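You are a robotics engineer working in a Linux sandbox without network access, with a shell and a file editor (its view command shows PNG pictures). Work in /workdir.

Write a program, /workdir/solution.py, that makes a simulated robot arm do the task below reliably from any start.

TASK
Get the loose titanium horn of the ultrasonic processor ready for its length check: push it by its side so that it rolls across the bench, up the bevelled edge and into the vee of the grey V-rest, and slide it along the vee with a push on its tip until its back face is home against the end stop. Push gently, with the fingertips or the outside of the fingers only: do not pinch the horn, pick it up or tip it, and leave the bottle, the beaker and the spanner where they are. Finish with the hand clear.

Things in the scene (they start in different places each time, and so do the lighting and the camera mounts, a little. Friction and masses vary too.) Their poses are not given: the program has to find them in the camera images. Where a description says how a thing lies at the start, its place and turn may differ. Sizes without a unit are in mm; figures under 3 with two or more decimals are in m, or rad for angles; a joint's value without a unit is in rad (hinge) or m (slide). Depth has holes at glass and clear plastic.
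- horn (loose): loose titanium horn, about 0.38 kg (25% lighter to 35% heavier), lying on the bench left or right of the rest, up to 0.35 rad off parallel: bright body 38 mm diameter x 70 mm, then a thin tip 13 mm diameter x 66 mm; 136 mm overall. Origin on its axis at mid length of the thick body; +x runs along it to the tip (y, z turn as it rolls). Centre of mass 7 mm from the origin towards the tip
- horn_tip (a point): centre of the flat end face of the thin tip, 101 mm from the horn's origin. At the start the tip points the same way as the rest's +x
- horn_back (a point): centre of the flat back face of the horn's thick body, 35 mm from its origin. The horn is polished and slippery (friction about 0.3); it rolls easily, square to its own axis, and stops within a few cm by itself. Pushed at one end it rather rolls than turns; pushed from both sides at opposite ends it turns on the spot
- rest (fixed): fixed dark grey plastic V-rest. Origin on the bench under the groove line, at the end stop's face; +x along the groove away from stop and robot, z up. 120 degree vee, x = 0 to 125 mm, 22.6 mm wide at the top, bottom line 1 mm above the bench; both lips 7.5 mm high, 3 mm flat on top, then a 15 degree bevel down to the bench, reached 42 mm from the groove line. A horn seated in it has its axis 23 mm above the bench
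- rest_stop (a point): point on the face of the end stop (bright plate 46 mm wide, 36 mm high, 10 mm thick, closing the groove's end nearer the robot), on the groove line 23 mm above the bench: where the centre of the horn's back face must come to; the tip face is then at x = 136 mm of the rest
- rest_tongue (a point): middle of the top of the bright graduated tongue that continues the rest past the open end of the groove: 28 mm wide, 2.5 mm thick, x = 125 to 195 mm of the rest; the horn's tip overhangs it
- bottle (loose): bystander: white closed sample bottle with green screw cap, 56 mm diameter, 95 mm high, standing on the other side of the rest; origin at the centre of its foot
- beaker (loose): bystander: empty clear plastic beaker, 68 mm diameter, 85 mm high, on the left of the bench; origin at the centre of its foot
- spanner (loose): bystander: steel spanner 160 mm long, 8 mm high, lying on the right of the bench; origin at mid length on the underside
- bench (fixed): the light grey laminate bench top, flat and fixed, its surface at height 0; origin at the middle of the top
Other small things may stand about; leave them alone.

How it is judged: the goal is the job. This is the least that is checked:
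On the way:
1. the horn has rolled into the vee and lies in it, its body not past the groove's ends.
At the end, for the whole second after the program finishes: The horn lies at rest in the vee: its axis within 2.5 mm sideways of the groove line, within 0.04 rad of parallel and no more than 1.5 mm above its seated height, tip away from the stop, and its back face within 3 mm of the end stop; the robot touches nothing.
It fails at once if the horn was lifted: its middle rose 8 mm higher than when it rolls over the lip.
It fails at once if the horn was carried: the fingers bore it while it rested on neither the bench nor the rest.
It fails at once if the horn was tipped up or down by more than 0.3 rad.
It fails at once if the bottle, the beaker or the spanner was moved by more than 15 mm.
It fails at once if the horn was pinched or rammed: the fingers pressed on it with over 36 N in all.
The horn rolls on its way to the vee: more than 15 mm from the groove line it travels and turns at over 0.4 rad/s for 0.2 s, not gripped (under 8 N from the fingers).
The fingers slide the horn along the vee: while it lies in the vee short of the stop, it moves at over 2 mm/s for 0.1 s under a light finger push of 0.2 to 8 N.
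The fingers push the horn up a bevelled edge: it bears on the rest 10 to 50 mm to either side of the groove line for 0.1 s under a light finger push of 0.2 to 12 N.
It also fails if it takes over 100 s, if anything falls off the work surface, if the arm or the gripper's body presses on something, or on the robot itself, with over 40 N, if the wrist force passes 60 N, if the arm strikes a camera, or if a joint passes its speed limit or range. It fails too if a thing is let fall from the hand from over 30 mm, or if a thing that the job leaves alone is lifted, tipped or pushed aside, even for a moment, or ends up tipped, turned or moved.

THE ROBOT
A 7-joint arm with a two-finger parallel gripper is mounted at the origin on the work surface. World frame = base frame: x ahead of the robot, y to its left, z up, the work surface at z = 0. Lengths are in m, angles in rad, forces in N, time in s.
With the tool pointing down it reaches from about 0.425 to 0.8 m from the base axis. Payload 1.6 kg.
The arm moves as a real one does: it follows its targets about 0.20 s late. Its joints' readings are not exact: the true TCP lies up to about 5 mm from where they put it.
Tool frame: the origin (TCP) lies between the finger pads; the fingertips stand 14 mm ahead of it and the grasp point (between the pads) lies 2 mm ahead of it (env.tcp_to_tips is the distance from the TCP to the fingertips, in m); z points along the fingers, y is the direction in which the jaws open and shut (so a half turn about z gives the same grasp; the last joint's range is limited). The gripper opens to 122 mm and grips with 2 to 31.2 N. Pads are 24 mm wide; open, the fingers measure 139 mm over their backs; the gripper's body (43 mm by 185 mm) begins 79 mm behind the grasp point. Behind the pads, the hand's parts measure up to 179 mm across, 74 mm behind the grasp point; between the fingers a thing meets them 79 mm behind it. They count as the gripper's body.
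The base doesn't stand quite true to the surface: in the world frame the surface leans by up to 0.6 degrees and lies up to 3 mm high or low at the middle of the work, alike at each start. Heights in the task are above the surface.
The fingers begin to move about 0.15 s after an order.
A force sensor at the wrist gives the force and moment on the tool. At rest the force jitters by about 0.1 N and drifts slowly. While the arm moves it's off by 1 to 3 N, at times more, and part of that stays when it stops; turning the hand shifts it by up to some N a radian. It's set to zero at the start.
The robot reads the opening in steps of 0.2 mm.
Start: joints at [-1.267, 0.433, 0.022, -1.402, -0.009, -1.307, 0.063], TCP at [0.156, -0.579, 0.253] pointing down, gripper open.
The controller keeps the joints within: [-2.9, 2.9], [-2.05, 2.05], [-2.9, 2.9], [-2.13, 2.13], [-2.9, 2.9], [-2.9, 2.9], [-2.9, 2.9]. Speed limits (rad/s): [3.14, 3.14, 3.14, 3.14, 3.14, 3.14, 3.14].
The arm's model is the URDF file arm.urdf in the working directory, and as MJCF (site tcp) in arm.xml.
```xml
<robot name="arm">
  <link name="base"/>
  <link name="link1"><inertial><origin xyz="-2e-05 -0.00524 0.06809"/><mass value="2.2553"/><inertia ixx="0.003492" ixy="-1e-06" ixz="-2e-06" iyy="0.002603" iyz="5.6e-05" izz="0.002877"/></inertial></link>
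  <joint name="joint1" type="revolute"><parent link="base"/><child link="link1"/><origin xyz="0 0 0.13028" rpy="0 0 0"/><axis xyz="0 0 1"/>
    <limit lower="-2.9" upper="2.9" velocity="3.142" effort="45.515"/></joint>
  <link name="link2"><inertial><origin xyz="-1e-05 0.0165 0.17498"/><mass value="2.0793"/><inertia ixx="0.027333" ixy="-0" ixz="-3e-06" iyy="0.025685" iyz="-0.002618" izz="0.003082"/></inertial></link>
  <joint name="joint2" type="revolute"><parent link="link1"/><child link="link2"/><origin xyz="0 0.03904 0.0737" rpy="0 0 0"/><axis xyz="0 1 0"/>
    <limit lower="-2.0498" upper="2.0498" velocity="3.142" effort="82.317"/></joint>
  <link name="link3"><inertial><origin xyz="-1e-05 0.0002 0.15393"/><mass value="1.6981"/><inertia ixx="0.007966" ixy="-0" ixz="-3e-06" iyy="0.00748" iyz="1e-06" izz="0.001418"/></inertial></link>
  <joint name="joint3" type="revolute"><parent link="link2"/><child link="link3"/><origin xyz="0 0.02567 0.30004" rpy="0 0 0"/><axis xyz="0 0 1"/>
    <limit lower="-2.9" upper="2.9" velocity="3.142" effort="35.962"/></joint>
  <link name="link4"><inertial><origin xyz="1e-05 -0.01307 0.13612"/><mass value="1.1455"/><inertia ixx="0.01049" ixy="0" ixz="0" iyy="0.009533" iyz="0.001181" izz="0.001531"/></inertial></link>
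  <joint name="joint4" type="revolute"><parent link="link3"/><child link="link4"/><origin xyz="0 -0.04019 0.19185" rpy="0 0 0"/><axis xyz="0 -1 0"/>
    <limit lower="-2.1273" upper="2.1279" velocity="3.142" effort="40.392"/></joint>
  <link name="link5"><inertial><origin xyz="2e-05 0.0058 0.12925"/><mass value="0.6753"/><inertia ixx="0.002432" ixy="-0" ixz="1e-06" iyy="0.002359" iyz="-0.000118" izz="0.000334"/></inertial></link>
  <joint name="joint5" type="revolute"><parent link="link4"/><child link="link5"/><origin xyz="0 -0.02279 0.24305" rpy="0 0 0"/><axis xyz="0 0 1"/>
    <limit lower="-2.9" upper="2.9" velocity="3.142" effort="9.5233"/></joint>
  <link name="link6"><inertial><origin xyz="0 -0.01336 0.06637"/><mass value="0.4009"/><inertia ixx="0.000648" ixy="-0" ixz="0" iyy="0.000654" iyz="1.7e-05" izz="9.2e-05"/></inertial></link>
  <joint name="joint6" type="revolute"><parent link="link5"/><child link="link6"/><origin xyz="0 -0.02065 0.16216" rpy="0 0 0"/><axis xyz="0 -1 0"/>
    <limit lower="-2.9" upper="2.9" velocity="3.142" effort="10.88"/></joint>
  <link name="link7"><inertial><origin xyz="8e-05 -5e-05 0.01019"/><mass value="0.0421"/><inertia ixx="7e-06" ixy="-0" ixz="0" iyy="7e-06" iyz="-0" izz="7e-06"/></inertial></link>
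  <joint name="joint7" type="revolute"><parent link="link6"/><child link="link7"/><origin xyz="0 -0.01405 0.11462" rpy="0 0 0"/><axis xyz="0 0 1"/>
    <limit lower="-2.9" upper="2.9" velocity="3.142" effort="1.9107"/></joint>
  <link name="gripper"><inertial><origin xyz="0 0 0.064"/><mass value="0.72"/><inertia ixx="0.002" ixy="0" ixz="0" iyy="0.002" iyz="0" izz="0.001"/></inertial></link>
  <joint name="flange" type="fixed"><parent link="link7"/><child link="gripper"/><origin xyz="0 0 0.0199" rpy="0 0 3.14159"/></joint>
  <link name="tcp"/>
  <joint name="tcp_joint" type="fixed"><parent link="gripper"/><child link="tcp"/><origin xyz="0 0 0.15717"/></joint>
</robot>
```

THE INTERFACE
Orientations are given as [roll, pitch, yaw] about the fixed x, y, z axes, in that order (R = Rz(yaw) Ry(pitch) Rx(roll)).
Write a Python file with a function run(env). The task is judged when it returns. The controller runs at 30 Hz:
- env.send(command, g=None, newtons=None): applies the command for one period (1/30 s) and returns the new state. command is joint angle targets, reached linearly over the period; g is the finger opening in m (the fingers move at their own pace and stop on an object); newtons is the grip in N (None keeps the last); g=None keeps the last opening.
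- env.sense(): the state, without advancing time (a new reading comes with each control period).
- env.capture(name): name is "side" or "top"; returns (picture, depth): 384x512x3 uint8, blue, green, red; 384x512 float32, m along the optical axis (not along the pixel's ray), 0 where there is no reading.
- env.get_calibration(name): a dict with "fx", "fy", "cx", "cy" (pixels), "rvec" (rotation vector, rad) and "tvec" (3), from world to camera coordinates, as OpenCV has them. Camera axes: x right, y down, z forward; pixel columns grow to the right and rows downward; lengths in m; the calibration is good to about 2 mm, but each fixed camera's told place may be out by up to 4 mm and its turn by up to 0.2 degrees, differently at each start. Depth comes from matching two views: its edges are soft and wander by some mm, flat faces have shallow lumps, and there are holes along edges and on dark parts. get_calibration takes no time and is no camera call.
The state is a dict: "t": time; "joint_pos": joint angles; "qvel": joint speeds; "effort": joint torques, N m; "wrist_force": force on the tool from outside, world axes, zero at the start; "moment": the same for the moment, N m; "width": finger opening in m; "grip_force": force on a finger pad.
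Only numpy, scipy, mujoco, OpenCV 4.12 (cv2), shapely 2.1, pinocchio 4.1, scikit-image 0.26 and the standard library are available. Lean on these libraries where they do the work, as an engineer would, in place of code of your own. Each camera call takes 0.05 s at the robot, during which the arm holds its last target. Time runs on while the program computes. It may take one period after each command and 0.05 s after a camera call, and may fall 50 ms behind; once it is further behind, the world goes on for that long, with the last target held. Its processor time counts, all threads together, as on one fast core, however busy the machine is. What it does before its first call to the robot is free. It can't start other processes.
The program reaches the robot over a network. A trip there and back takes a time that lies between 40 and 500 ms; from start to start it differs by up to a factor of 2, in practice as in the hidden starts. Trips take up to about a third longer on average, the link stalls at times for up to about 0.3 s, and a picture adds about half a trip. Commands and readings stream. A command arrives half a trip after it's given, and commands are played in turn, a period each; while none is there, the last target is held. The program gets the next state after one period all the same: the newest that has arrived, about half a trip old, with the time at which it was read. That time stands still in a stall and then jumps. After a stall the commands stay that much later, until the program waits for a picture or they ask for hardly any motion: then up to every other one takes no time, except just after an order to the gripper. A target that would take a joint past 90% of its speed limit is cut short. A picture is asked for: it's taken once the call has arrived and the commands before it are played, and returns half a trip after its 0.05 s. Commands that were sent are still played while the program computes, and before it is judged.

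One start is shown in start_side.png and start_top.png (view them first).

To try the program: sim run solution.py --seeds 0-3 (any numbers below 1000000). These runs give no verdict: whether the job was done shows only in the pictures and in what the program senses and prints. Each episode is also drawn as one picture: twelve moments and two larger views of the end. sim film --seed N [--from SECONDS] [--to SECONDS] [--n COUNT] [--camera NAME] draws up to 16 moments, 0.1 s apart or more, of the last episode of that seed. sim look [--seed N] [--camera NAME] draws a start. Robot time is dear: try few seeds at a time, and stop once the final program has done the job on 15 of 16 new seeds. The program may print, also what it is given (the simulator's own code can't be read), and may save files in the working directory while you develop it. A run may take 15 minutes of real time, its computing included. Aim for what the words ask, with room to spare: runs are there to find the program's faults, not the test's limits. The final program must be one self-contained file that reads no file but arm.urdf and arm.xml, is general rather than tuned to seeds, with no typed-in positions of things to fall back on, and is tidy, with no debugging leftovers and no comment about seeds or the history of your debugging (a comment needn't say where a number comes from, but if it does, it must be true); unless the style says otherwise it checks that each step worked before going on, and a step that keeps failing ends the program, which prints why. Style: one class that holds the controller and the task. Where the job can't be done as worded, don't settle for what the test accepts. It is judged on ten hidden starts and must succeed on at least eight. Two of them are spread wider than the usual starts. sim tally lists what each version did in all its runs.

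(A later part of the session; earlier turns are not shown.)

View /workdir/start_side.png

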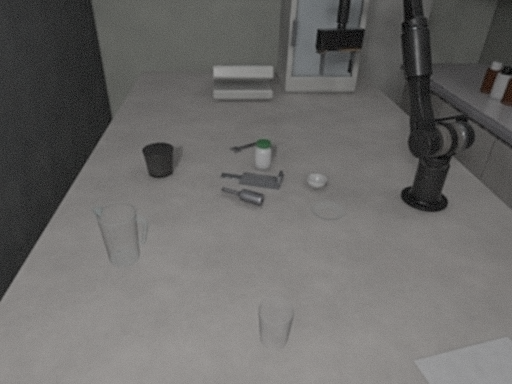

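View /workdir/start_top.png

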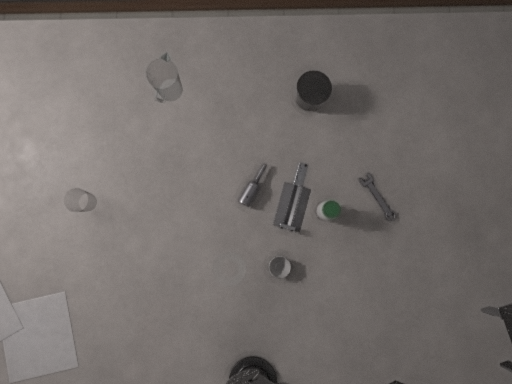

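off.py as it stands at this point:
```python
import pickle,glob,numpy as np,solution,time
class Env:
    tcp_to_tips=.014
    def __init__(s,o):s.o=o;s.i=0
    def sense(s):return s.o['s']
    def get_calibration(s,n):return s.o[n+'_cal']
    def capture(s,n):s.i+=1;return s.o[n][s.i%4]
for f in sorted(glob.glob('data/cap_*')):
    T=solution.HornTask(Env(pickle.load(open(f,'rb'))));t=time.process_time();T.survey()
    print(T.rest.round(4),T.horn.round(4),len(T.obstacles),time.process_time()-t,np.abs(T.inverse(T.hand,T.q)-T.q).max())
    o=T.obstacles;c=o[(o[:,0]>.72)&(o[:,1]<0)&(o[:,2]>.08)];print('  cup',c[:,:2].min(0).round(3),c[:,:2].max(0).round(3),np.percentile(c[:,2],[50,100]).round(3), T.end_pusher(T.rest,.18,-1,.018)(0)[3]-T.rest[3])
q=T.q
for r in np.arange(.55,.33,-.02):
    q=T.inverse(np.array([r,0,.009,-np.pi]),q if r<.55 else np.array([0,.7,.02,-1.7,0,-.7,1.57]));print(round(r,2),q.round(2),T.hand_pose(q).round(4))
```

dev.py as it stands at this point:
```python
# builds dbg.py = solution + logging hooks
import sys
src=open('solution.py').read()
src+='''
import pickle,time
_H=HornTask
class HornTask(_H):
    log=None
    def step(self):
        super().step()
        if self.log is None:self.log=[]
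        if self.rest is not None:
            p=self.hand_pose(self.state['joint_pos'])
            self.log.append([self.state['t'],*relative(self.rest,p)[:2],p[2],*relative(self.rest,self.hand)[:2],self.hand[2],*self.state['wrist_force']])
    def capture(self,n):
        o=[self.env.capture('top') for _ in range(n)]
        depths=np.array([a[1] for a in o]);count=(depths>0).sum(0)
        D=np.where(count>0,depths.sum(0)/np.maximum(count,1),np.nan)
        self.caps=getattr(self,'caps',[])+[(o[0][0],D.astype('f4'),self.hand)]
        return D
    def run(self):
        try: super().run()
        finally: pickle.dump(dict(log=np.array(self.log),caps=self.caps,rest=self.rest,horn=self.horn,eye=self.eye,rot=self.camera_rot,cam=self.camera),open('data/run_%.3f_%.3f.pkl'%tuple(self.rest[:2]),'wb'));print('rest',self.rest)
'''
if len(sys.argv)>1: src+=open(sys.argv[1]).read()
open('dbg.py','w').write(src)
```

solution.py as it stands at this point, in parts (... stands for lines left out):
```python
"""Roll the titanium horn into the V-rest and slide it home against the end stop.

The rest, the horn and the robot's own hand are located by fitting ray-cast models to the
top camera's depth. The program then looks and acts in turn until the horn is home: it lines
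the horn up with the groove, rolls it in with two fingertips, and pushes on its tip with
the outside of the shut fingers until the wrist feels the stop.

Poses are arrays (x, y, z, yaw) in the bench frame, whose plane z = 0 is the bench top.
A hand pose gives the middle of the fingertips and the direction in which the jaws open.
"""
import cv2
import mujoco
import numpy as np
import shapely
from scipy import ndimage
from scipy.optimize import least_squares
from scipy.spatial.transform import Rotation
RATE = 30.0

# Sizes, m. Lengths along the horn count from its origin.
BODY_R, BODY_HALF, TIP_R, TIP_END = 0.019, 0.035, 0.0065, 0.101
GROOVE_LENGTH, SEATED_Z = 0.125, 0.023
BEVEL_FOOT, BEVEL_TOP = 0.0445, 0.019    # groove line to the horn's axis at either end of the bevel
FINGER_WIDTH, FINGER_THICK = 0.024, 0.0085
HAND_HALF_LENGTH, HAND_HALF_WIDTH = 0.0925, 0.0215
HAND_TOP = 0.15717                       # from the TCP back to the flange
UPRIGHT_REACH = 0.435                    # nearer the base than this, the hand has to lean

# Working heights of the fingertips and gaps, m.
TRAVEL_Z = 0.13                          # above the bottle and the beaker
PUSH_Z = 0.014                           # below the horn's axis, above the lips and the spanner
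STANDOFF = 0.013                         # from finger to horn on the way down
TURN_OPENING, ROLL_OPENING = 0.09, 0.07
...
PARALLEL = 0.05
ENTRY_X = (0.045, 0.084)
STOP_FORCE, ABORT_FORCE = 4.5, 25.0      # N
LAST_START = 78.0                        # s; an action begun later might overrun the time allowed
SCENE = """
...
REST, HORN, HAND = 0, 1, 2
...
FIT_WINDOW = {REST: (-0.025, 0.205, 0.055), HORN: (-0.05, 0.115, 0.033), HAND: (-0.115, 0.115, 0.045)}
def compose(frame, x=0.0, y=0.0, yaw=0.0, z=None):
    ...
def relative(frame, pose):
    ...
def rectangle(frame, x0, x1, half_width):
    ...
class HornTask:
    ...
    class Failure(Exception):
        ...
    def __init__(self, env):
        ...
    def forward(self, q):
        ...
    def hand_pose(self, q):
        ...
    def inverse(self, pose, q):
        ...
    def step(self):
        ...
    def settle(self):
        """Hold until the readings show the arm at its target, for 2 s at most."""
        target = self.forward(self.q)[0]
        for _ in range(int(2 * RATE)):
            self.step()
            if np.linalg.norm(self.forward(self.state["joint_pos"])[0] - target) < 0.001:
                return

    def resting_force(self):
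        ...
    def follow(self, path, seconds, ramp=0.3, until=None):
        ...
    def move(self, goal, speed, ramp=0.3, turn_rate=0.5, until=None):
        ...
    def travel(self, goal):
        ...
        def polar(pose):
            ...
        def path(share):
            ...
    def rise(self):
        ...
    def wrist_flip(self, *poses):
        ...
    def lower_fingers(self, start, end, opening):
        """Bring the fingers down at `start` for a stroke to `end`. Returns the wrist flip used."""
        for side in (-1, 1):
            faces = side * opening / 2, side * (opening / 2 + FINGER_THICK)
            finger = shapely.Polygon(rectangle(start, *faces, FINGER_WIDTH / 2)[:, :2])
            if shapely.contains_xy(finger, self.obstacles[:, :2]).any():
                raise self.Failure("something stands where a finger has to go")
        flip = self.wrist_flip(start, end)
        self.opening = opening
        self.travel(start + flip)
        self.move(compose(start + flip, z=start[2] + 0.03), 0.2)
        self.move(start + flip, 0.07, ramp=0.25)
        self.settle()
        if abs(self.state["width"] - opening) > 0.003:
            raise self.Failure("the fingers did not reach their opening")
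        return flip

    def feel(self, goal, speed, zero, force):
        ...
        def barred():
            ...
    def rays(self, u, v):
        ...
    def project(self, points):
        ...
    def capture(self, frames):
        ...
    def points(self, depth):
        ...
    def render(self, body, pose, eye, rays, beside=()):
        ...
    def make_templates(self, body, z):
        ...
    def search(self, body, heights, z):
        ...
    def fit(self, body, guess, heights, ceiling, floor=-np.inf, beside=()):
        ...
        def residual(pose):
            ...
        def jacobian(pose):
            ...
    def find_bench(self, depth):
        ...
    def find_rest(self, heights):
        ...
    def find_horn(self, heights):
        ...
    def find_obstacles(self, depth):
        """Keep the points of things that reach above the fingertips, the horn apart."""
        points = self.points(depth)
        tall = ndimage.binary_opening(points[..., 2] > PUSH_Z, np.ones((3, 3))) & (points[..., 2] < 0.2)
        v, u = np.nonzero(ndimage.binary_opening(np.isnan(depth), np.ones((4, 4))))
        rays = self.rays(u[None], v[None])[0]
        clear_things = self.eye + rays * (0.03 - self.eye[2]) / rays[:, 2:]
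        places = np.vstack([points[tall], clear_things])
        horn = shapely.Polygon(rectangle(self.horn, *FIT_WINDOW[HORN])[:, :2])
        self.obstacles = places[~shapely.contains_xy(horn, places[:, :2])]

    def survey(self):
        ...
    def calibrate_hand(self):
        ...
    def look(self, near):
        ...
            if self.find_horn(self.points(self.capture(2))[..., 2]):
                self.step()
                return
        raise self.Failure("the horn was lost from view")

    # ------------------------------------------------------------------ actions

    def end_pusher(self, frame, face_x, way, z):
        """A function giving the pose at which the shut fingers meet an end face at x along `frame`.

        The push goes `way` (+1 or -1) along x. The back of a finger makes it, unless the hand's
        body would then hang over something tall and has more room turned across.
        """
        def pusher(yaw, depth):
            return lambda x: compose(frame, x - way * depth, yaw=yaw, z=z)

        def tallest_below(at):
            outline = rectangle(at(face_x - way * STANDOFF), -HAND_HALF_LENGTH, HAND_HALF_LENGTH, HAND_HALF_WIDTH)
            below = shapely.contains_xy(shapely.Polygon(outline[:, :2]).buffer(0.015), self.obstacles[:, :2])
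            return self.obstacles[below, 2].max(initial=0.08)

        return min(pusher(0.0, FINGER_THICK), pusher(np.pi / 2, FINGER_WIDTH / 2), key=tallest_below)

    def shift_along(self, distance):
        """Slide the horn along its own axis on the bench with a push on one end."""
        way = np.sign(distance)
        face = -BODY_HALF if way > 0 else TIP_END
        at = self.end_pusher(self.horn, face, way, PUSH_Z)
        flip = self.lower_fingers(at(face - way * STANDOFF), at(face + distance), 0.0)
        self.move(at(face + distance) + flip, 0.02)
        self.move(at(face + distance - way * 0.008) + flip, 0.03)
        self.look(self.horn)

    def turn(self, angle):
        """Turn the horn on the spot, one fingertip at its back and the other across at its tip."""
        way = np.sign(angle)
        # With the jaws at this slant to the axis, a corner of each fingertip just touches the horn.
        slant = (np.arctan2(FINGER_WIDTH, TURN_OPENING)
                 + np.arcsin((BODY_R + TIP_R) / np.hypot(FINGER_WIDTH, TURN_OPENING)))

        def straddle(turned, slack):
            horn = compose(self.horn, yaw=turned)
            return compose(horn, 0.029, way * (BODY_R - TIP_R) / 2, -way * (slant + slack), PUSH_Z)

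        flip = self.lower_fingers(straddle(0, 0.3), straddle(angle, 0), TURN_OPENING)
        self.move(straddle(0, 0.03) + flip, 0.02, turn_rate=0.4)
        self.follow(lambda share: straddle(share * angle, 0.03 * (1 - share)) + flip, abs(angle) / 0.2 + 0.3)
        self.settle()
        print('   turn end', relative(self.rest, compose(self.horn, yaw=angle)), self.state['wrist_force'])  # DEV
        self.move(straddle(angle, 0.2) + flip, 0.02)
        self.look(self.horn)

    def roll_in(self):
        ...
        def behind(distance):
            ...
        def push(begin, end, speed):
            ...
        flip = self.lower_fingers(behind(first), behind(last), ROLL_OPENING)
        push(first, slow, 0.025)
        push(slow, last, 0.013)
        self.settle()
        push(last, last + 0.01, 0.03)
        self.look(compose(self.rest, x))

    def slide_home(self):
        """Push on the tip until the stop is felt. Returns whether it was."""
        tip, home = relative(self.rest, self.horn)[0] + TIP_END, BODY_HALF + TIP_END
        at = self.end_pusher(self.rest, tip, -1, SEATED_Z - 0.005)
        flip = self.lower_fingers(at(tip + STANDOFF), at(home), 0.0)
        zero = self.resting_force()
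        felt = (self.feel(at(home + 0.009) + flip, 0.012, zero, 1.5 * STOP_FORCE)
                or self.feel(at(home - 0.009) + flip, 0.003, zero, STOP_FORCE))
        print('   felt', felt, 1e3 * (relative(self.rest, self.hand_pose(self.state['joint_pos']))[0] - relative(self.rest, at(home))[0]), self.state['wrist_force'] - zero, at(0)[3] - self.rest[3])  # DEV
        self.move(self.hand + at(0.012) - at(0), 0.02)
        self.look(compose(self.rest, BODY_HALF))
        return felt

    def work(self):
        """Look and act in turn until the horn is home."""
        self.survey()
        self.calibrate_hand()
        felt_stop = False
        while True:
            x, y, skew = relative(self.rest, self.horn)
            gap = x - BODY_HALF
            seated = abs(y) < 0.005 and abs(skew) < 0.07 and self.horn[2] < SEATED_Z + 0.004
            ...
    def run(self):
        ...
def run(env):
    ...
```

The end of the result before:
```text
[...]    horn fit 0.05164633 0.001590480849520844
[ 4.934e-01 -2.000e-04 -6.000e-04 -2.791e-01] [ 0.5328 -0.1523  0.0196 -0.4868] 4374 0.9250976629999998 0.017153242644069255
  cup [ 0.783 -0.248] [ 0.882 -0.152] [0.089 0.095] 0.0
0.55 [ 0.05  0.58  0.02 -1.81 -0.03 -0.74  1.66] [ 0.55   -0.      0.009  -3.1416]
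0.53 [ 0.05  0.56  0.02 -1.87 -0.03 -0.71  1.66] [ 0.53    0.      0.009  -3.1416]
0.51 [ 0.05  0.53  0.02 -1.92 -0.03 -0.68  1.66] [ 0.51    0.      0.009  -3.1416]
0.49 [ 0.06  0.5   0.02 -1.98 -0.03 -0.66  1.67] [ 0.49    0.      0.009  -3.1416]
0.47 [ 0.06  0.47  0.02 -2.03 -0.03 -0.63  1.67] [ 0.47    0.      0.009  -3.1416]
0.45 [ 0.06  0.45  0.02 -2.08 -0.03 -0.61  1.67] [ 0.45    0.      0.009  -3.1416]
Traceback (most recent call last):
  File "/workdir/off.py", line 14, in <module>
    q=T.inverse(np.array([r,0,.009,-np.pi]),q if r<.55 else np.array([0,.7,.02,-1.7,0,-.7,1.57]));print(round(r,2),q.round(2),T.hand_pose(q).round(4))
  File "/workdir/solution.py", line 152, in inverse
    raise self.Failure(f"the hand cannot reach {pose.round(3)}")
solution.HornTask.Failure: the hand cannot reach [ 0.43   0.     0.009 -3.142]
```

```bash
cd /workdir; python3 - <<'E'
s=open('solution.py').read()
def rep(a,b):
    global s
    assert s.count(a)==1,a
    s=s.replace(a,b)
def block(a,b,new):
    global s
    s=s[:s.index(a)]+new+s[s.index(b):]
rep("UPRIGHT_REACH = 0.435","UPRIGHT_REACH = 0.445")
rep("HAND_HALF_LENGTH, HAND_HALF_WIDTH = 0.0925, 0.0215\n","")
rep("the outside of the shut fingers until","the back of a finger until")
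block("    def end_pusher","    def turn(",'''    def shift_along(self, distance):
        """Slide the horn along its own axis on the bench, with the back of a finger on one end."""
        way = np.sign(distance)
        touch = (-BODY_HALF if way > 0 else TIP_END) - way * FINGER_THICK
        start = compose(self.horn, touch - way * STANDOFF, z=PUSH_Z)
        end = compose(self.horn, touch + distance, z=PUSH_Z)
        flip = self.lower_fingers(start, end, 0.0)
        self.move(end + flip, 0.02)
        self.move(compose(end, -way * 0.008) + flip, 0.03)
        self.look(self.horn)

''')
block("    def slide_home","    def work(",'''    def slide_home(self):
        """Push the tip with the back of a finger until the stop is felt. Returns whether it was."""
        def at_tip(gap):
            """The hand against the tip when the horn is `gap` from the stop."""
            return compose(self.rest, gap + BODY_HALF + TIP_END + FINGER_THICK, z=SEATED_Z - 0.005)

        gap = relative(self.rest, self.horn)[0] - BODY_HALF
        flip = self.lower_fingers(at_tip(gap + STANDOFF), at_tip(0), 0.0)
        zero = self.resting_force()
        felt = (self.feel(at_tip(0.009) + flip, 0.012, zero, 1.5 * STOP_FORCE)
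                or self.feel(at_tip(-0.009) + flip, 0.003, zero, STOP_FORCE))
        print('   felt', felt, 1e3 * relative(at_tip(0), self.hand_pose(self.state['joint_pos']))[0], self.state['wrist_force'] - zero)  # DEV
        self.move(compose(self.hand - flip, 0.012) + flip, 0.02)
        self.look(compose(self.rest, BODY_HALF))
        return felt

''')
rep("shapely.contains_xy(finger, self.obstacles[:, :2]).any()","shapely.contains_xy(finger, self.obstacles).any()")
rep("places = np.vstack([points[tall], clear_things])","places = np.vstack([points[tall], clear_things])[:, :2]")
rep("contains_xy(horn, places[:, :2])]","contains_xy(horn, places)]")
rep("Keep the points of","Keep the places of")
open('solution.py','w').write(s)
E
sed -i '/cup/d' off.py; OMP_NUM_THREADS=1 python3 off.py | tail -8
cat > stress.py <<'E'
_H2=HornTask
class HornTask(_H2):
    # first spoil the start (axial offset, large skew), then let the normal loop deal with it
    def calibrate_hand(self):
        super().calibrate_hand()
        x,y,sk=relative(self.rest,self.horn)
        print('orig',x,y,sk)
        self.shift_along((.028 if self.rest[0]<.46 else .102)-x)
        x,y,sk=relative(self.rest,self.horn)
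        self.turn(np.sign(sk)*.5-sk)
E
rm data/run_*; python3 dev.py stress.py; sim run dbg.py --seeds 3-5
```

```text
0.47 [ 0.06  0.47  0.02 -2.03 -0.03 -0.63  1.67] [ 0.47    0.      0.009  -3.1416]
0.45 [ 0.06  0.45  0.02 -2.08 -0.03 -0.61  1.67] [ 0.45    0.      0.009  -3.1416]
0.43 [ 0.06  0.44  0.02 -2.09 -0.02 -0.65  1.67] [0.43   0.     0.009  3.1413]
0.41 [ 0.06  0.45  0.02 -2.09 -0.01 -0.72  1.66] [0.41   0.     0.009  3.1408]
0.39 [ 0.06  0.46  0.02 -2.09  0.   -0.79  1.65] [0.39   0.     0.009  3.1404]
0.37 [ 0.06  0.47  0.02 -2.08  0.01 -0.85  1.65] [0.37   0.     0.009  3.1399]
0.35 [ 0.06  0.48  0.02 -2.09  0.01 -0.91  1.64] [0.35   0.     0.009  3.1394]
0.33 [ 0.06  0.5   0.02 -2.09  0.02 -0.96  1.64] [0.33   0.     0.009  3.1389]
seed 3: ran (75.4 s, 1.77 s of it while the program computed)
  peaks (forces smoothed over 0.04 s; joint_speed as a share of its limit): {'wrist_N': 6.19, 'joint_speed': 0.47}
  printed:
       horn fit 0.057910424 0.001955765239712011
       hand fit [ 2.27523838 -0.23822806  4.13856104] 0.0012501078826723244 0.0014926414815766668 4.2583
    orig 0.07042331451891076 -0.17077414308911357 -0.22474919642692381
       horn fit 0.048438974 0.002124200528186994
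       turn end (np.float64(0.030748910439020574), np.float64(-0.16188679248174787), np.float64(-0.5)) [ 0.37975087 -0.65217258  0.21703314]
       horn fit 0.067898475 0.0020414946438819808
     23.1 s: horn -5.5 mm from the stop, -160.9 mm from the groove line, 18.1 mm high, -0.505 rad off parallel
       horn fit 0.052079864 0.002138782098031537
     31.9 s: horn 24.4 mm from the stop, -179.6 mm from the groove line, 17.5 mm high, -0.524 rad off parallel
       turn end (np.float64(0.05939875589833965), np.float64(-0.17964606264868635), np.float64(-2.7755575615628914e-17)) [ 0.67337076 -0.33036749 -0.10392786]
       horn fit 0.07601358 0.0022530015395822198
     42.6 s: horn 25.2 mm from the stop, -177.6 mm from the groove line, 18.8 mm high, -0.038 rad off parallel
       horn fit 0.10098 0.0023316559909690657
     59.3 s: horn 27.6 mm from the stop, 0.3 mm from the groove line, 22.2 mm high, 0.011 rad off parallel
       felt True -1.661880509464589 [ 5.12852084 -0.52963749 -1.28342297]
       horn fit 0.09789837 0.002449073101227668
     74.0 s: horn 0.2 mm from the stop, 0.3 mm from the groove line, 22.1 mm high, 0.006 rad off parallel
    Done: the horn lies in the vee against the stop.
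    rest [ 4.17593224e-01 -1.31175200e-01 -7.84930619e-05  4.09890459e-02]
seed 4: ran (79.8 s, 1.72 s of it while the program computed)
  peaks (forces smoothed over 0.04 s; joint_speed as a share of its limit): {'wrist_N': 6.62, 'joint_speed': 0.46}
  printed:
       horn fit 0.05497222 0.0015645075520906403
       hand fit [-1.9431738   1.2326479  -3.23051277] 0.0027152367073062234 0.0008408453933753602 5.0167
    orig 0.0796933232365869 -0.13566710803658696 -0.20971535819966935
       horn fit 0.046574283 0.001992770553933121
       turn end (np.float64(0.10244387475842812), np.float64(-0.14021702312381593), np.float64(-0.5)) [ 1.84610828  0.79262328 -0.18147106]
       horn fit 0.04751152 0.001955679757675126
     22.8 s: horn 66.9 mm from the stop, -140.1 mm from the groove line, 19.6 mm high, -0.486 rad off parallel
       horn fit 0.050991338 0.002049147116654719
     31.3 s: horn 33.1 mm from the stop, -121.3 mm from the groove line, 18.9 mm high, -0.501 rad off parallel
       turn end (np.float64(0.06811125135720132), np.float64(-0.12134161100036042), np.float64(0.0)) [ 1.46613894  0.06078765 -0.3181105 ]
       horn fit 0.048303783 0.0019518018861396267
     42.1 s: horn 35.2 mm from the stop, -119.1 mm from the groove line, 18.7 mm high, -0.052 rad off parallel
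       turn end (np.float64(0.07018912706946398), np.float64(-0.11912992941981518), np.float64(0.0)) [1.65796351 0.22824948 0.08143343]
       horn fit 0.062145002 0.002016478074529331
     50.1 s: horn 35.6 mm from the stop, -117.2 mm from the groove line, 19.0 mm high, -0.034 rad off parallel
       horn fit 0.08256988 0.002166670492659528
     64.2 s: horn 35.5 mm from the stop, 0.0 mm from the groove line, 22.4 mm high, 0.013 rad off parallel
       felt True 0.7593423917680853 [ 5.17022878 -0.91493579 -2.01629591]
       horn fit 0.09114336 0.0021176623063881932
     78.4 s: horn -0.4 mm from the stop, -1.1 mm from the groove line, 21.7 mm high, 0.021 rad off parallel
    Done: the horn lies in the vee against the stop.
    rest [ 4.93278843e-01 -3.83700837e-04 -6.24594802e-04 -2.76386836e-01]
seed 5: ran (73.54 s, 1.57 s of it while the program computed)
  peaks (forces smoothed over 0.04 s; joint_speed as a share of its limit): {'wrist_N': 6.24, 'joint_speed': 0.45}
  printed:
       horn fit 0.06372362 0.001955769690373731
       hand fit [ 0.2209855   1.2521848  -1.64394881] -0.0029843610572839463 0.0008890646446862282 4.8583
    orig 0.051674933929662964 0.13038396293884166 -0.30894886496436
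       horn fit 0.057185873 0.0019286671074505665
       turn end (np.float64(0.09789184725628931), np.float64(0.11589296602648677), np.float64(-0.49999999999999994)) [ 0.6796273  -1.50304489 -0.19079549]
       horn fit 0.04241248 0.0019752437296572936
     24.0 s: horn 64.0 mm from the stop, 116.3 mm from the groove line, 19.3 mm high, -0.473 rad off parallel
       horn fit 0.048170954 0.002019862788104484
     33.2 s: horn 31.1 mm from the stop, 131.7 mm from the groove line, 19.6 mm high, -0.465 rad off parallel
       turn end (np.float64(0.06607653227314686), np.float64(0.13165593835182768), np.float64(0.0)) [-0.15924318 -1.68498357 -0.39788038]
       horn fit 0.057446778 0.0021868109486778606
     43.6 s: horn 32.6 mm from the stop, 134.4 mm from the groove line, 18.8 mm high, -0.022 rad off parallel
       horn fit 0.093768336 0.0020415926534347257
     58.7 s: horn 30.7 mm from the stop, 0.8 mm from the groove line, 22.4 mm high, 0.029 rad off parallel
       felt True 1.3193977519295932 [ 5.26076906 -0.53659947 -1.41002019]
       horn fit 0.09130773 0.0022036939454168863
     72.1 s: horn 0.3 mm from the stop, 0.3 mm from the groove line, 22.4 mm high, 0.025 rad off parallel
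    Done: the horn lies in the vee against the stop.
    rest [ 5.36439086e-01 -8.24827607e-02  3.53767648e-04 -1.39084295e-01]
seed 3 drawn, picture: /workdir/pics/film_19_3.png
seed 4 drawn, picture: /workdir/pics/film_19_4.png
seed 5 drawn, picture: /workdir/pics/film_19_5.png
3 run
```

```bash
cd /workdir; python3 - <<'E'
s=open('solution.py').read()
def rep(a,b):
    global s
    assert s.count(a)==1,a
    s=s.replace(a,b)
rep('''            if np.linalg.norm(self.forward(self.state["joint_pos"])[0] - target) < 0.001:
''','''            q = self.state["joint_pos"]
            if np.linalg.norm(self.forward(q)[0] - target) < 0.001 and abs(q[6] - self.q[6]) < 0.004:
''')
rep('''        self.follow(lambda share: straddle(share * angle, 0.03 * (1 - share)) + flip, abs(angle) / 0.2 + 0.3)
''','''        self.follow(lambda share: straddle(share * angle, 0.03 - 0.04 * share) + flip, abs(angle) / 0.2 + 0.3)
''')
s=''.join(l for l in s.splitlines(True) if '# DEV' not in l)
open('solution.py','w').write(s)
E
cat solution.py; sim run solution.py --seeds 100-103
```

```text
"""Roll the titanium horn into the V-rest and slide it home against the end stop.

The rest, the horn and the robot's own hand are located by fitting ray-cast models to the
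top camera's depth. The program then looks and acts in turn until the horn is home: it lines
the horn up with the groove, rolls it in with two fingertips, and pushes on its tip with
the back of a finger until the wrist feels the stop.

Poses are arrays (x, y, z, yaw) in the bench frame, whose plane z = 0 is the bench top.
A hand pose gives the middle of the fingertips and the direction in which the jaws open.
"""
import cv2
import mujoco
import numpy as np
import shapely
from scipy import ndimage
from scipy.optimize import least_squares
from scipy.spatial.transform import Rotation

RATE = 30.0

# Sizes, m. Lengths along the horn count from its origin.
BODY_R, BODY_HALF, TIP_R, TIP_END = 0.019, 0.035, 0.0065, 0.101
GROOVE_LENGTH, SEATED_Z = 0.125, 0.023
BEVEL_FOOT, BEVEL_TOP = 0.0445, 0.019    # groove line to the horn's axis at either end of the bevel
FINGER_WIDTH, FINGER_THICK = 0.024, 0.0085
HAND_TOP = 0.15717                       # from the TCP back to the flange
UPRIGHT_REACH = 0.445                    # nearer the base than this, the hand has to lean

# Working heights of the fingertips and gaps, m.
TRAVEL_Z = 0.13                          # above the bottle and the beaker
PUSH_Z = 0.014                           # below the horn's axis, above the lips and the spanner
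STANDOFF = 0.013                         # from finger to horn on the way down
TURN_OPENING, ROLL_OPENING = 0.09, 0.07

# The horn is rolled in once it is this nearly parallel and its origin will arrive in this range.
PARALLEL = 0.05
ENTRY_X = (0.045, 0.084)

STOP_FORCE, ABORT_FORCE = 4.5, 25.0      # N
LAST_START = 78.0                        # s; an action begun later might overrun the time allowed

SCENE = """
<mujoco>
  <asset>
    <mesh name="left" vertex="{bevel}"/>
    <mesh name="right" vertex="{bevel}" scale="1 -1 1"/>
  </asset>
  <worldbody>
    <geom type="plane" size="0 0 1"/>
    <body name="rest" mocap="true">
      <geom group="1" type="mesh" mesh="left"/>
      <geom group="1" type="mesh" mesh="right"/>
      <geom group="1" type="box" size=".005 .023 .018" pos="-.005 0 .018"/>
      <geom group="1" type="box" size=".035 .014 .00125" pos=".16 0 .00125"/>
    </body>
    <body name="horn" mocap="true">
      <geom group="2" type="cylinder" size=".019" fromto="-.035 0 0 .035 0 0"/>
      <geom group="2" type="cylinder" size=".0065" fromto=".035 0 0 .101 0 0"/>
    </body>
    <body name="hand" mocap="true">
      <geom group="3" type="box" size=".0925 .0215 .04" pos="0 0 -.04"/>
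    </body>
  </worldbody>
</mujoco>
""".format(bevel=" ".join(
    f"{x} {y} {z}" for x in (-0.01, GROOVE_LENGTH)
    for y, z in ((0, -.002), (0, .001), (.0113, .0075), (.0143, .0075), (.042, 0), (.042, -.002))))
REST, HORN, HAND = 0, 1, 2
# Around each model, the rectangle (x from, x to, half width) whose pixels are fitted.
FIT_WINDOW = {REST: (-0.025, 0.205, 0.055), HORN: (-0.05, 0.115, 0.033), HAND: (-0.115, 0.115, 0.045)}


def compose(frame, x=0.0, y=0.0, yaw=0.0, z=None):
    """The pose at (x, y, yaw) in `frame`, at height z (by default the frame's own)."""
    c, s = np.cos(frame[3]), np.sin(frame[3])
    return np.array([frame[0] + c * x - s * y, frame[1] + s * x + c * y,
                     frame[2] if z is None else z, frame[3] + yaw])


def relative(frame, pose):
    """(x, y, yaw) of `pose` in `frame`."""
    c, s = np.cos(frame[3]), np.sin(frame[3])
    dx, dy = pose[:2] - frame[:2]
    return c * dx + s * dy, c * dy - s * dx, pose[3] - frame[3]


def rectangle(frame, x0, x1, half_width):
    """The corners, in 3D, of a level rectangle along the x axis of `frame`."""
    return np.array([compose(frame, x, y)[:3] for x, y in
                     ((x0, -half_width), (x1, -half_width), (x1, half_width), (x0, half_width))])


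class HornTask:
    """The arm's controller, the perception and the task."""

    class Failure(Exception):
        """A step that cannot be done; the message says why."""

    def __init__(self, env):
        self.arm = mujoco.MjModel.from_xml_path("arm.xml")
        self.arm_data = mujoco.MjData(self.arm)
        self.scene = mujoco.MjModel.from_xml_string(SCENE)
        self.scene_data = mujoco.MjData(self.scene)
        self.cell = 0.004
        self.templates = {REST: self.make_templates(REST, 0.0), HORN: self.make_templates(HORN, BODY_R)}

        self.env = env
        self.state = env.sense()
        self.q = np.array(self.state["joint_pos"], float)
        self.opening = None
        self.force_limit = ABORT_FORCE
        self.camera = env.get_calibration("top")
        self.camera_rot = cv2.Rodrigues(np.asarray(self.camera["rvec"], float))[0]
        self.eye = -self.camera_rot.T @ np.asarray(self.camera["tvec"], float)
        self.bench_rot, self.bench_origin = np.eye(3), np.zeros(3)
        self.hand = self.rest = self.horn = self.obstacles = None

    # ------------------------------------------------------------------ arm

    def forward(self, q):
        """TCP position and rotation in the world frame."""
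        self.arm_data.qpos[:] = q
        mujoco.mj_kinematics(self.arm, self.arm_data)
        site = self.arm_data.site("tcp")
        return site.xpos.copy(), site.xmat.reshape(3, 3).copy()

    def hand_pose(self, q):
        position, rot = self.forward(q)
        tips = self.bench_rot.T @ (position + rot[:, 2] * self.env.tcp_to_tips - self.bench_origin)
        return np.append(tips, np.arctan2(rot[1, 1], rot[0, 1]))

    def inverse(self, pose, q):
        """Joints near q that hold the hand at `pose`, pointing down. Joint 3 stays as it is."""
        c, s = np.cos(pose[3]), np.sin(pose[3])
        radius = np.hypot(pose[0], pose[1])
        lean = max(UPRIGHT_REACH - radius, 0) / 0.28 * np.array([-pose[1], pose[0], 0]) / radius
        goal_rot = self.bench_rot @ Rotation.from_rotvec(lean).as_matrix() @ [[-s, c, 0], [c, s, 0], [0, 0, -1]]
        goal = self.bench_origin + self.bench_rot @ pose[:3] - goal_rot[:, 2] * self.env.tcp_to_tips
        q, jac = q.copy(), np.zeros((6, 7))
        for _ in range(30):
            position, rot = self.forward(q)
            error = np.append(goal - position, Rotation.from_matrix(goal_rot @ rot.T).as_rotvec())
            if np.abs(error).max() < 1e-5:
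                if np.all(np.abs(q) < self.arm.jnt_range[:, 1] - 0.01):
                    return q
                break
            mujoco.mj_comPos(self.arm, self.arm_data)
            mujoco.mj_jacSite(self.arm, self.arm_data, jac[:3], jac[3:], 0)
            jac[:, 2] = 0
            q += jac.T @ np.linalg.solve(jac @ jac.T + 1e-6 * np.eye(6), error)
        raise self.Failure(f"the hand cannot reach {pose.round(3)}")

    def step(self):
        self.state = self.env.send(self.q, self.opening)

    def settle(self):
        """Hold until the readings show the arm at its target, for 2 s at most."""
        target = self.forward(self.q)[0]
        for _ in range(int(2 * RATE)):
            self.step()
            q = self.state["joint_pos"]
            if np.linalg.norm(self.forward(q)[0] - target) < 0.001 and abs(q[6] - self.q[6]) < 0.004:
                return

    def resting_force(self):
        self.settle()
        samples = []
        for _ in range(6):
            self.step()
            samples.append(self.state["wrist_force"])
        return np.mean(samples, axis=0)

    def follow(self, path, seconds, ramp=0.3, until=None):
        """Run along path(0..1) with ramped speed. Returns whether `until()` ended it early."""
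        ticks = (np.arange(int(np.ceil((max(seconds, ramp) + ramp) * RATE))) + 0.5) / RATE
        speeds = np.minimum(np.minimum(ticks, ticks[::-1]), ramp)
        for share in np.cumsum(speeds) / speeds.sum():
            pose = path(share)
            self.q, self.hand = self.inverse(pose, self.q), pose
            self.step()
            if np.linalg.norm(self.state["wrist_force"]) > self.force_limit:
                raise self.Failure("the hand ran into something")
            if until is not None and until():
                return True
        return False

    def move(self, goal, speed, ramp=0.3, turn_rate=0.5, until=None):
        """Move the hand in a straight line."""
        start, change = self.hand, goal - self.hand
        seconds = max(np.linalg.norm(change[:3]) / speed, abs(change[3]) / turn_rate)
        return self.follow(lambda share: start + share * change, seconds, ramp, until)

    def travel(self, goal):
        """Swing round the base to the point above `goal`, at travel height."""
        def polar(pose):
            return np.array([np.hypot(pose[0], pose[1]), np.arctan2(pose[1], pose[0]), pose[2], pose[3]])

        def path(share):
            radius, azimuth, z, yaw = start + share * change
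            return np.array([radius * np.cos(azimuth), radius * np.sin(azimuth), z, yaw])

        goal = compose(goal, z=TRAVEL_Z)
        start = polar(self.hand)
        change = polar(goal) - start
        seconds = max(np.linalg.norm(goal[:3] - self.hand[:3]) / 0.35, abs(change[3] - change[1]) / 1.5)
        self.follow(path, seconds, ramp=0.45)

    def rise(self):
        if self.hand[2] < TRAVEL_Z - 0.001:
            self.move(compose(self.hand, z=TRAVEL_Z), 0.22, ramp=0.4)

    def wrist_flip(self, *poses):
        """The least number of half turns, in rad, that keeps joint 7 in range at all `poses`."""
        azimuth = np.arctan2(self.hand[1], self.hand[0])
        joint7 = np.array([self.q[6] + np.arctan2(p[1], p[0]) - azimuth - (p[3] - self.hand[3]) for p in poses])
        flips = [f for f in np.pi * np.arange(-3, 4) if np.abs(joint7 - f).max() < 2.7]
        if not flips:
            raise self.Failure("the wrist cannot turn far enough")
        return np.array([0, 0, 0, min(flips, key=lambda f: abs(joint7[0] - f - self.q[6]))])

    def lower_fingers(self, start, end, opening):
        """Bring the fingers down at `start` for a stroke to `end`. Returns the wrist flip used."""
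        for side in (-1, 1):
            faces = side * opening / 2, side * (opening / 2 + FINGER_THICK)
            finger = shapely.Polygon(rectangle(start, *faces, FINGER_WIDTH / 2)[:, :2])
            if shapely.contains_xy(finger, self.obstacles).any():
                raise self.Failure("something stands where a finger has to go")
        flip = self.wrist_flip(start, end)
        self.opening = opening
        self.travel(start + flip)
        self.move(compose(start + flip, z=start[2] + 0.03), 0.2)
        self.move(start + flip, 0.07, ramp=0.25)
        self.settle()
        if abs(self.state["width"] - opening) > 0.003:
            raise self.Failure("the fingers did not reach their opening")
        return flip

    def feel(self, goal, speed, zero, force):
        """Creep towards `goal` until the way is barred with `force`. Returns whether it was."""
        direction = self.bench_rot @ (goal - self.hand)[:3]
        direction /= np.linalg.norm(direction)
        recent = []

        def barred():
            recent.append((zero - self.state["wrist_force"]) @ direction)
            return len(recent) >= 3 and min(recent[-3:]) > force

        return self.move(goal, speed, ramp=0.1, until=barred)

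    # ------------------------------------------------------------------ perception

    def rays(self, u, v):
        """Bench-frame rays through pixels, scaled to unit depth."""
        c = self.camera
        return np.dstack([(u - c["cx"]) / c["fx"], (v - c["cy"]) / c["fy"], np.ones(u.shape)]) @ self.camera_rot

    def project(self, points):
        c = self.camera
        local = (points - self.eye) @ self.camera_rot.T
        return local[..., :2] / local[..., 2:] * [c["fx"], c["fy"]] + [c["cx"], c["cy"]]

    def capture(self, frames):
        """Mean depth of some top-camera frames; NaN where there is no reading."""
        depths = np.array([self.env.capture("top")[1] for _ in range(frames)])
        count = (depths > 0).sum(axis=0)
        return np.where(count > 0, depths.sum(axis=0) / np.maximum(count, 1), np.nan)

    def points(self, depth):
        v, u = np.indices(depth.shape)
        return self.eye + self.rays(u, v) * depth[..., None]

    def render(self, body, pose, eye, rays, beside=()):
        """Heights at which `rays` meet the bench, `body` at `pose` and the bodies `beside` it."""
        self.scene_data.mocap_pos[body] = pose[:3]
        self.scene_data.mocap_quat[body] = np.cos(pose[3] / 2), 0, 0, np.sin(pose[3] / 2)
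        mujoco.mj_kinematics(self.scene, self.scene_data)
        groups = np.zeros(6, np.uint8)
        groups[[0, body + 1, *(other + 1 for other in beside)]] = 1
        count = rays.size // 3
        distance = np.zeros(count)
        mujoco.mj_multiRay(self.scene, self.scene_data, eye, rays.ravel(), groups, True, -1,
                           np.zeros(count, np.int32), distance, None, count, 1e3)
        return (eye[2] + distance.reshape(rays.shape[:2]) * rays[..., 2]).astype(np.float32)

    def make_templates(self, body, z):
        """(yaw, height map, mask) of a body seen from straight above, for a range of yaws."""
        x, y = np.mgrid[-52:53, -52:53] * self.cell
        eye, rays = np.array([0, 0, 20.0]), np.dstack([x, y, np.full(x.shape, -20.0)])
        templates = []
        for yaw in np.arange(-1.2, 1.21, 0.1):
            heights = cv2.GaussianBlur(self.render(body, [0, 0, z, yaw], eye, rays), (0, 0), 0.8)
            mask = cv2.dilate((heights > 0.001).astype(np.float32), np.ones((5, 5)))
            templates.append((yaw, heights, mask))
        return templates

    def search(self, body, heights, z):
        """Rough pose of a body anywhere within reach, and its mismatch (1 for bare bench)."""
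        x, y = np.mgrid[0.25:0.9:self.cell, -0.55:0.55:self.cell]
        pixels = self.project(np.dstack([x, y, np.full(x.shape, z + 0.012)])).astype(np.float32)
        plan = cv2.remap(np.nan_to_num(heights).clip(0, 0.1).astype(np.float32), pixels, None, cv2.INTER_LINEAR)
        found = []
        for yaw, template, mask in self.templates[body]:
            padded = np.pad(plan, len(template) // 2)
            mismatch = cv2.matchTemplate(padded, template, cv2.TM_SQDIFF, mask=mask) / np.sum(template ** 2)
            best = np.unravel_index(mismatch.argmin(), mismatch.shape)
            found.append((np.array([x[best], y[best], z, yaw]), mismatch[best]))
        return min(found, key=lambda item: item[1])

    def fit(self, body, guess, heights, ceiling, floor=-np.inf, beside=()):
        """Refine a pose against measured heights. Returns it with the mean misfit.

        Whatever is higher than `ceiling` hides the body; what is lower than `floor` is background.
        """
        corners = self.project(rectangle(guess, *FIT_WINDOW[body])).round().astype(np.int32)
        used = cv2.fillConvexPoly(np.zeros(heights.shape, np.uint8), corners, 1) > 0
        used &= np.isfinite(heights) & ~ndimage.binary_dilation(heights > ceiling, iterations=3)
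        if used.sum() < 300:
            return guess, np.inf
        rows, cols = ndimage.find_objects(used.astype(int))[0]
        rows, cols = (slice(max(s.start - 3, 0), min(s.stop + 3, n)) for s, n in zip((rows, cols), used.shape))
        used = used[rows, cols]
        measured = np.maximum(heights[rows, cols][used], floor)
        v, u = np.mgrid[2 * rows.start:2 * rows.stop, 2 * cols.start:2 * cols.stop] / 2 - 0.25
        rays = self.rays(u, v)

        def residual(pose):
            soft = cv2.GaussianBlur(self.render(body, pose, self.eye, rays, beside), (0, 0), 1.8)
            model = cv2.resize(soft, None, fx=0.5, fy=0.5, interpolation=cv2.INTER_AREA)
            return np.maximum(model[used], floor) - measured

        steps = np.array([0.001, 0.001, 0.001, 0.015])

        def jacobian(pose):
            return np.array([(residual(pose + d) - residual(pose - d)) / (2 * d.sum()) for d in np.diag(steps)]).T

        result = least_squares(residual, guess, jacobian, loss="soft_l1", f_scale=0.003, x_scale=steps,
                               ftol=1e-3, max_nfev=15)
        return result.x, np.abs(result.fun).mean()

    def find_bench(self, depth):
        """Fit the bench's plane and express the camera in the bench frame."""
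        points = self.points(depth)[::2, ::2].reshape(-1, 3)
        points = points[np.all(np.abs(points - [0.6, 0, 0]) < [0.3, 0.4, 0.03], axis=1)]
        if len(points) < 1000:
            raise self.Failure("the bench is not in view")
        design = np.c_[points[:, :2], np.ones(len(points))]
        plane = least_squares(lambda k: design @ k - points[:, 2], np.zeros(3), lambda k: design,
                              loss="cauchy", f_scale=0.002).x
        self.bench_rot = Rotation.align_vectors([[-plane[0], -plane[1], 1]], [[0, 0, 1]])[0].as_matrix()
        self.bench_origin = np.array([0, 0, plane[2]])
        self.eye = self.bench_rot.T @ (self.eye - self.bench_origin)
        self.camera_rot = self.camera_rot @ self.bench_rot

    def find_rest(self, heights):
        guess, mismatch = self.search(REST, heights, 0.0)
        self.rest, misfit = self.fit(REST, guess, heights, ceiling=0.045)
        if mismatch > 0.6 or misfit > 0.004:
            raise self.Failure("the rest was not found")

    def find_horn(self, heights):
        """Update the horn's pose. Returns whether it was seen."""
        v, u = np.indices(heights.shape)
        rest = cv2.dilate(self.render(REST, self.rest, self.eye, self.rays(u, v)), np.ones((3, 3)))
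        guess, mismatch = self.search(HORN, np.where(heights - rest > 0.008, heights, 0), BODY_R)
        pose, misfit = self.fit(HORN, guess, heights, ceiling=0.06, beside=[REST])
        if mismatch > 0.5 or misfit > 0.005:
            return False
        self.horn = pose
        return True

    def find_obstacles(self, depth):
        """Keep the places of things that reach above the fingertips, the horn apart."""
        points = self.points(depth)
        tall = ndimage.binary_opening(points[..., 2] > PUSH_Z, np.ones((3, 3))) & (points[..., 2] < 0.2)
        v, u = np.nonzero(ndimage.binary_opening(np.isnan(depth), np.ones((4, 4))))
        rays = self.rays(u[None], v[None])[0]
        clear_things = self.eye + rays * (0.03 - self.eye[2]) / rays[:, 2:]
        places = np.vstack([points[tall], clear_things])[:, :2]
        horn = shapely.Polygon(rectangle(self.horn, *FIT_WINDOW[HORN])[:, :2])
        self.obstacles = places[~shapely.contains_xy(horn, places)]

    def survey(self):
        depth = self.capture(3)
        self.find_bench(depth)
        heights = self.points(depth)[..., 2]
        self.hand = self.hand_pose(self.q)
        self.find_rest(heights)
        if not self.find_horn(heights):
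            raise self.Failure("the horn was not found")
        self.find_obstacles(depth)

    def calibrate_hand(self):
        """Show the hand to the camera above the work and remove the offset between the two."""
        spot = compose((self.horn + self.rest) / 2, 0.03)
        for turn in (0.0, 0.5, -0.5):
            spot[3] = np.arctan2(spot[1], spot[0]) + np.pi / 2 + turn
            self.travel(spot + self.wrist_flip(spot))
            self.settle()
            heights = self.points(self.capture(2))[..., 2]
            self.step()
            expected = self.hand_pose(self.state["joint_pos"]) + [0, 0, self.env.tcp_to_tips + HAND_TOP, 0]
            seen, misfit = self.fit(HAND, expected, heights, ceiling=expected[2] + 0.02, floor=expected[2] - 0.06)
            offset = (seen - expected)[:3]
            if misfit < 0.006 and np.abs(offset).max() < 0.018:
                self.bench_origin -= self.bench_rot @ offset
                self.hand = self.hand + np.append(offset, 0)
                return
        raise self.Failure("the camera did not find the hand")

    def look(self, near):
        """Take the hand out of the view of the horn, which is expected `near` a pose, and find it."""
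        self.rise()
        side = np.copysign(1, near[1] - self.eye[1])
        for distance in (0.17, 0.28):
            azimuth = np.arctan2(near[1] + side * distance, near[0])
            radius = np.clip(np.hypot(near[0], near[1] + side * distance), 0.5, 0.7)
            turn = np.clip(self.q[6], -2.4, 2.4) - self.q[6]
            yaw = self.hand[3] + azimuth - np.arctan2(self.hand[1], self.hand[0]) - turn
            self.travel(np.array([radius * np.cos(azimuth), radius * np.sin(azimuth), 0, yaw]))
            if self.find_horn(self.points(self.capture(2))[..., 2]):
                self.step()
                return
        raise self.Failure("the horn was lost from view")

    # ------------------------------------------------------------------ actions

    def shift_along(self, distance):
        """Slide the horn along its own axis on the bench, with the back of a finger on one end."""
        way = np.sign(distance)
        touch = (-BODY_HALF if way > 0 else TIP_END) - way * FINGER_THICK
        start = compose(self.horn, touch - way * STANDOFF, z=PUSH_Z)
        end = compose(self.horn, touch + distance, z=PUSH_Z)
        flip = self.lower_fingers(start, end, 0.0)
        self.move(end + flip, 0.02)
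        self.move(compose(end, -way * 0.008) + flip, 0.03)
        self.look(self.horn)

    def turn(self, angle):
        """Turn the horn on the spot, one fingertip at its back and the other across at its tip."""
        way = np.sign(angle)
        # With the jaws at this slant to the axis, a corner of each fingertip just touches the horn.
        slant = (np.arctan2(FINGER_WIDTH, TURN_OPENING)
                 + np.arcsin((BODY_R + TIP_R) / np.hypot(FINGER_WIDTH, TURN_OPENING)))

        def straddle(turned, slack):
            horn = compose(self.horn, yaw=turned)
            return compose(horn, 0.029, way * (BODY_R - TIP_R) / 2, -way * (slant + slack), PUSH_Z)

        flip = self.lower_fingers(straddle(0, 0.3), straddle(angle, 0), TURN_OPENING)
        self.move(straddle(0, 0.03) + flip, 0.02, turn_rate=0.4)
        self.follow(lambda share: straddle(share * angle, 0.03 - 0.04 * share) + flip, abs(angle) / 0.2 + 0.3)
        self.settle()
        self.move(straddle(angle, 0.2) + flip, 0.02)
        self.look(self.horn)

    def roll_in(self):
        """Roll the horn into the vee, one fingertip on its body and the other on the root of its tip.

        Fingers rubbing on the thick body alone brake it so much that it skids up the bevel. On the
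        thin tip they have less leverage, and on the bevel they rise along with the tip's surface.
        """
        x, y, skew = relative(self.rest, self.horn)
        side = np.sign(y)
        slant = -side * np.arcsin((BODY_R - TIP_R) / (ROLL_OPENING + FINGER_THICK))

        def behind(distance):
            """The hand against the horn when that is `distance` from the groove line."""
            horn_y = side * distance
            corner = compose(self.rest, x + (y - horn_y) * np.tan(skew) - 0.022, horn_y + side * BODY_R, slant)
            z = np.interp(distance, [BEVEL_TOP, BEVEL_FOOT, BEVEL_FOOT + 0.02], [0.024, 0.009, PUSH_Z])
            return compose(corner, ROLL_OPENING / 2, side * FINGER_WIDTH / 2, z=z)

        def push(begin, end, speed):
            self.follow(lambda share: behind(begin + share * (end - begin)) + flip, abs(end - begin) / speed, 0.4)

        # Past the lip the horn drops in by itself, so the fingers stop just short of it seated.
        first, last = abs(y) + STANDOFF, 0.002
        slow = min(first, BEVEL_FOOT + 0.005)
        flip = self.lower_fingers(behind(first), behind(last), ROLL_OPENING)
        push(first, slow, 0.025)
        push(slow, last, 0.013)
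        self.settle()
        push(last, last + 0.01, 0.03)
        self.look(compose(self.rest, x))

    def slide_home(self):
        """Push the tip with the back of a finger until the stop is felt. Returns whether it was."""
        def at_tip(gap):
            """The hand against the tip when the horn is `gap` from the stop."""
            return compose(self.rest, gap + BODY_HALF + TIP_END + FINGER_THICK, z=SEATED_Z - 0.005)

        gap = relative(self.rest, self.horn)[0] - BODY_HALF
        flip = self.lower_fingers(at_tip(gap + STANDOFF), at_tip(0), 0.0)
        zero = self.resting_force()
        felt = (self.feel(at_tip(0.009) + flip, 0.012, zero, 1.5 * STOP_FORCE)
                or self.feel(at_tip(-0.009) + flip, 0.003, zero, STOP_FORCE))
        self.move(compose(self.hand - flip, 0.012) + flip, 0.02)
        self.look(compose(self.rest, BODY_HALF))
        return felt

    def work(self):
        """Look and act in turn until the horn is home."""
        self.survey()
        self.calibrate_hand()
        felt_stop = False
        while True:
            x, y, skew = relative(self.rest, self.horn)
            gap = x - BODY_HALF
            seated = abs(y) < 0.005 and abs(skew) < 0.07 and self.horn[2] < SEATED_Z + 0.004
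            parallel = abs(skew) < PARALLEL
            entry = x + y * np.tan(skew) if parallel else x
            print(f"{self.state['t']:5.1f} s: horn {1e3 * gap:.1f} mm from the stop, {1e3 * y:.1f} mm from the "
                  f"groove line, {1e3 * self.horn[2]:.1f} mm high, {skew:.3f} rad off parallel")
            if seated and felt_stop and gap < 0.0025:
                return
            if self.state["t"] > LAST_START:
                raise self.Failure("the horn is not seen home and there is no time for another try")
            felt_stop = False
            if seated:
                felt_stop = self.slide_home()
            elif abs(y) > BEVEL_FOOT and not ENTRY_X[0] < entry < ENTRY_X[1]:
                self.shift_along(np.mean(ENTRY_X) - entry)
            elif not parallel:
                self.turn(-skew)
            else:
                self.roll_in()

    def run(self):
        try:
            self.work()
            print("Done: the horn lies in the vee against the stop.")
        except self.Failure as failure:
            print(f"Stopped: {failure}.")
            if self.hand is not None:
                self.force_limit = np.inf
                self.rise()


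def run(env):
    HornTask(env).run()
seed 100: ran (46.24 s, 1.14 s of it while the program computed)
  peaks (forces smoothed over 0.04 s; joint_speed as a share of its limit): {'wrist_N': 6.39, 'joint_speed': 0.44}
  printed:
      5.0 s: horn 46.1 mm from the stop, 147.8 mm from the groove line, 18.0 mm high, 0.294 rad off parallel
     14.8 s: horn 45.2 mm from the stop, 149.4 mm from the groove line, 18.6 mm high, 0.021 rad off parallel
     30.5 s: horn 46.2 mm from the stop, 0.1 mm from the groove line, 21.3 mm high, -0.006 rad off parallel
     44.8 s: horn 0.2 mm from the stop, 0.3 mm from the groove line, 21.8 mm high, 0.004 rad off parallel
    Done: the horn lies in the vee against the stop.
seed 101: ran (47.51 s, 0.91 s of it while the program computed)
  peaks (forces smoothed over 0.04 s; joint_speed as a share of its limit): {'wrist_N': 6.1, 'joint_speed': 0.44}
  printed:
      5.1 s: horn 45.5 mm from the stop, -161.1 mm from the groove line, 19.3 mm high, -0.100 rad off parallel
     14.2 s: horn 45.8 mm from the stop, -157.9 mm from the groove line, 19.9 mm high, -0.019 rad off parallel
     31.3 s: horn 45.9 mm from the stop, 1.7 mm from the groove line, 22.5 mm high, -0.025 rad off parallel
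     46.0 s: horn -0.5 mm from the stop, -0.5 mm from the groove line, 23.4 mm high, 0.029 rad off parallel
    Done: the horn lies in the vee against the stop.
seed 102: ran (38.48 s, 1.04 s of it while the program computed)
  peaks (forces smoothed over 0.04 s; joint_speed as a share of its limit): {'wrist_N': 6.13, 'joint_speed': 0.47}
  printed:
      5.0 s: horn 44.1 mm from the stop, -159.9 mm from the groove line, 18.4 mm high, 0.019 rad off parallel
     23.0 s: horn 40.3 mm from the stop, 0.6 mm from the groove line, 22.7 mm high, -0.042 rad off parallel
     37.0 s: horn 1.3 mm from the stop, 0.6 mm from the groove line, 23.0 mm high, -0.014 rad off parallel
    Done: the horn lies in the vee against the stop.
seed 103: ran (44.23 s, 1.59 s of it while the program computed)
  peaks (forces smoothed over 0.04 s; joint_speed as a share of its limit): {'wrist_N': 5.89, 'joint_speed': 0.44}
  printed:
      5.6 s: horn 39.9 mm from the stop, 108.7 mm from the groove line, 19.6 mm high, 0.118 rad off parallel
     14.3 s: horn 39.7 mm from the stop, 109.8 mm from the groove line, 19.1 mm high, 0.012 rad off parallel
     28.3 s: horn 39.9 mm from the stop, 0.2 mm from the groove line, 22.0 mm high, -0.003 rad off parallel
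     42.8 s: horn 1.3 mm from the stop, -0.1 mm from the groove line, 22.5 mm high, 0.004 rad off parallel
    Done: the horn lies in the vee against the stop.
seed 100 drawn, picture: /workdir/pics/film_23_100.png
seed 101 drawn, picture: /workdir/pics/film_23_101.png
seed 102 drawn, picture: /workdir/pics/film_23_102.png
seed 103 drawn, picture: /workdir/pics/film_23_103.png
4 run
```

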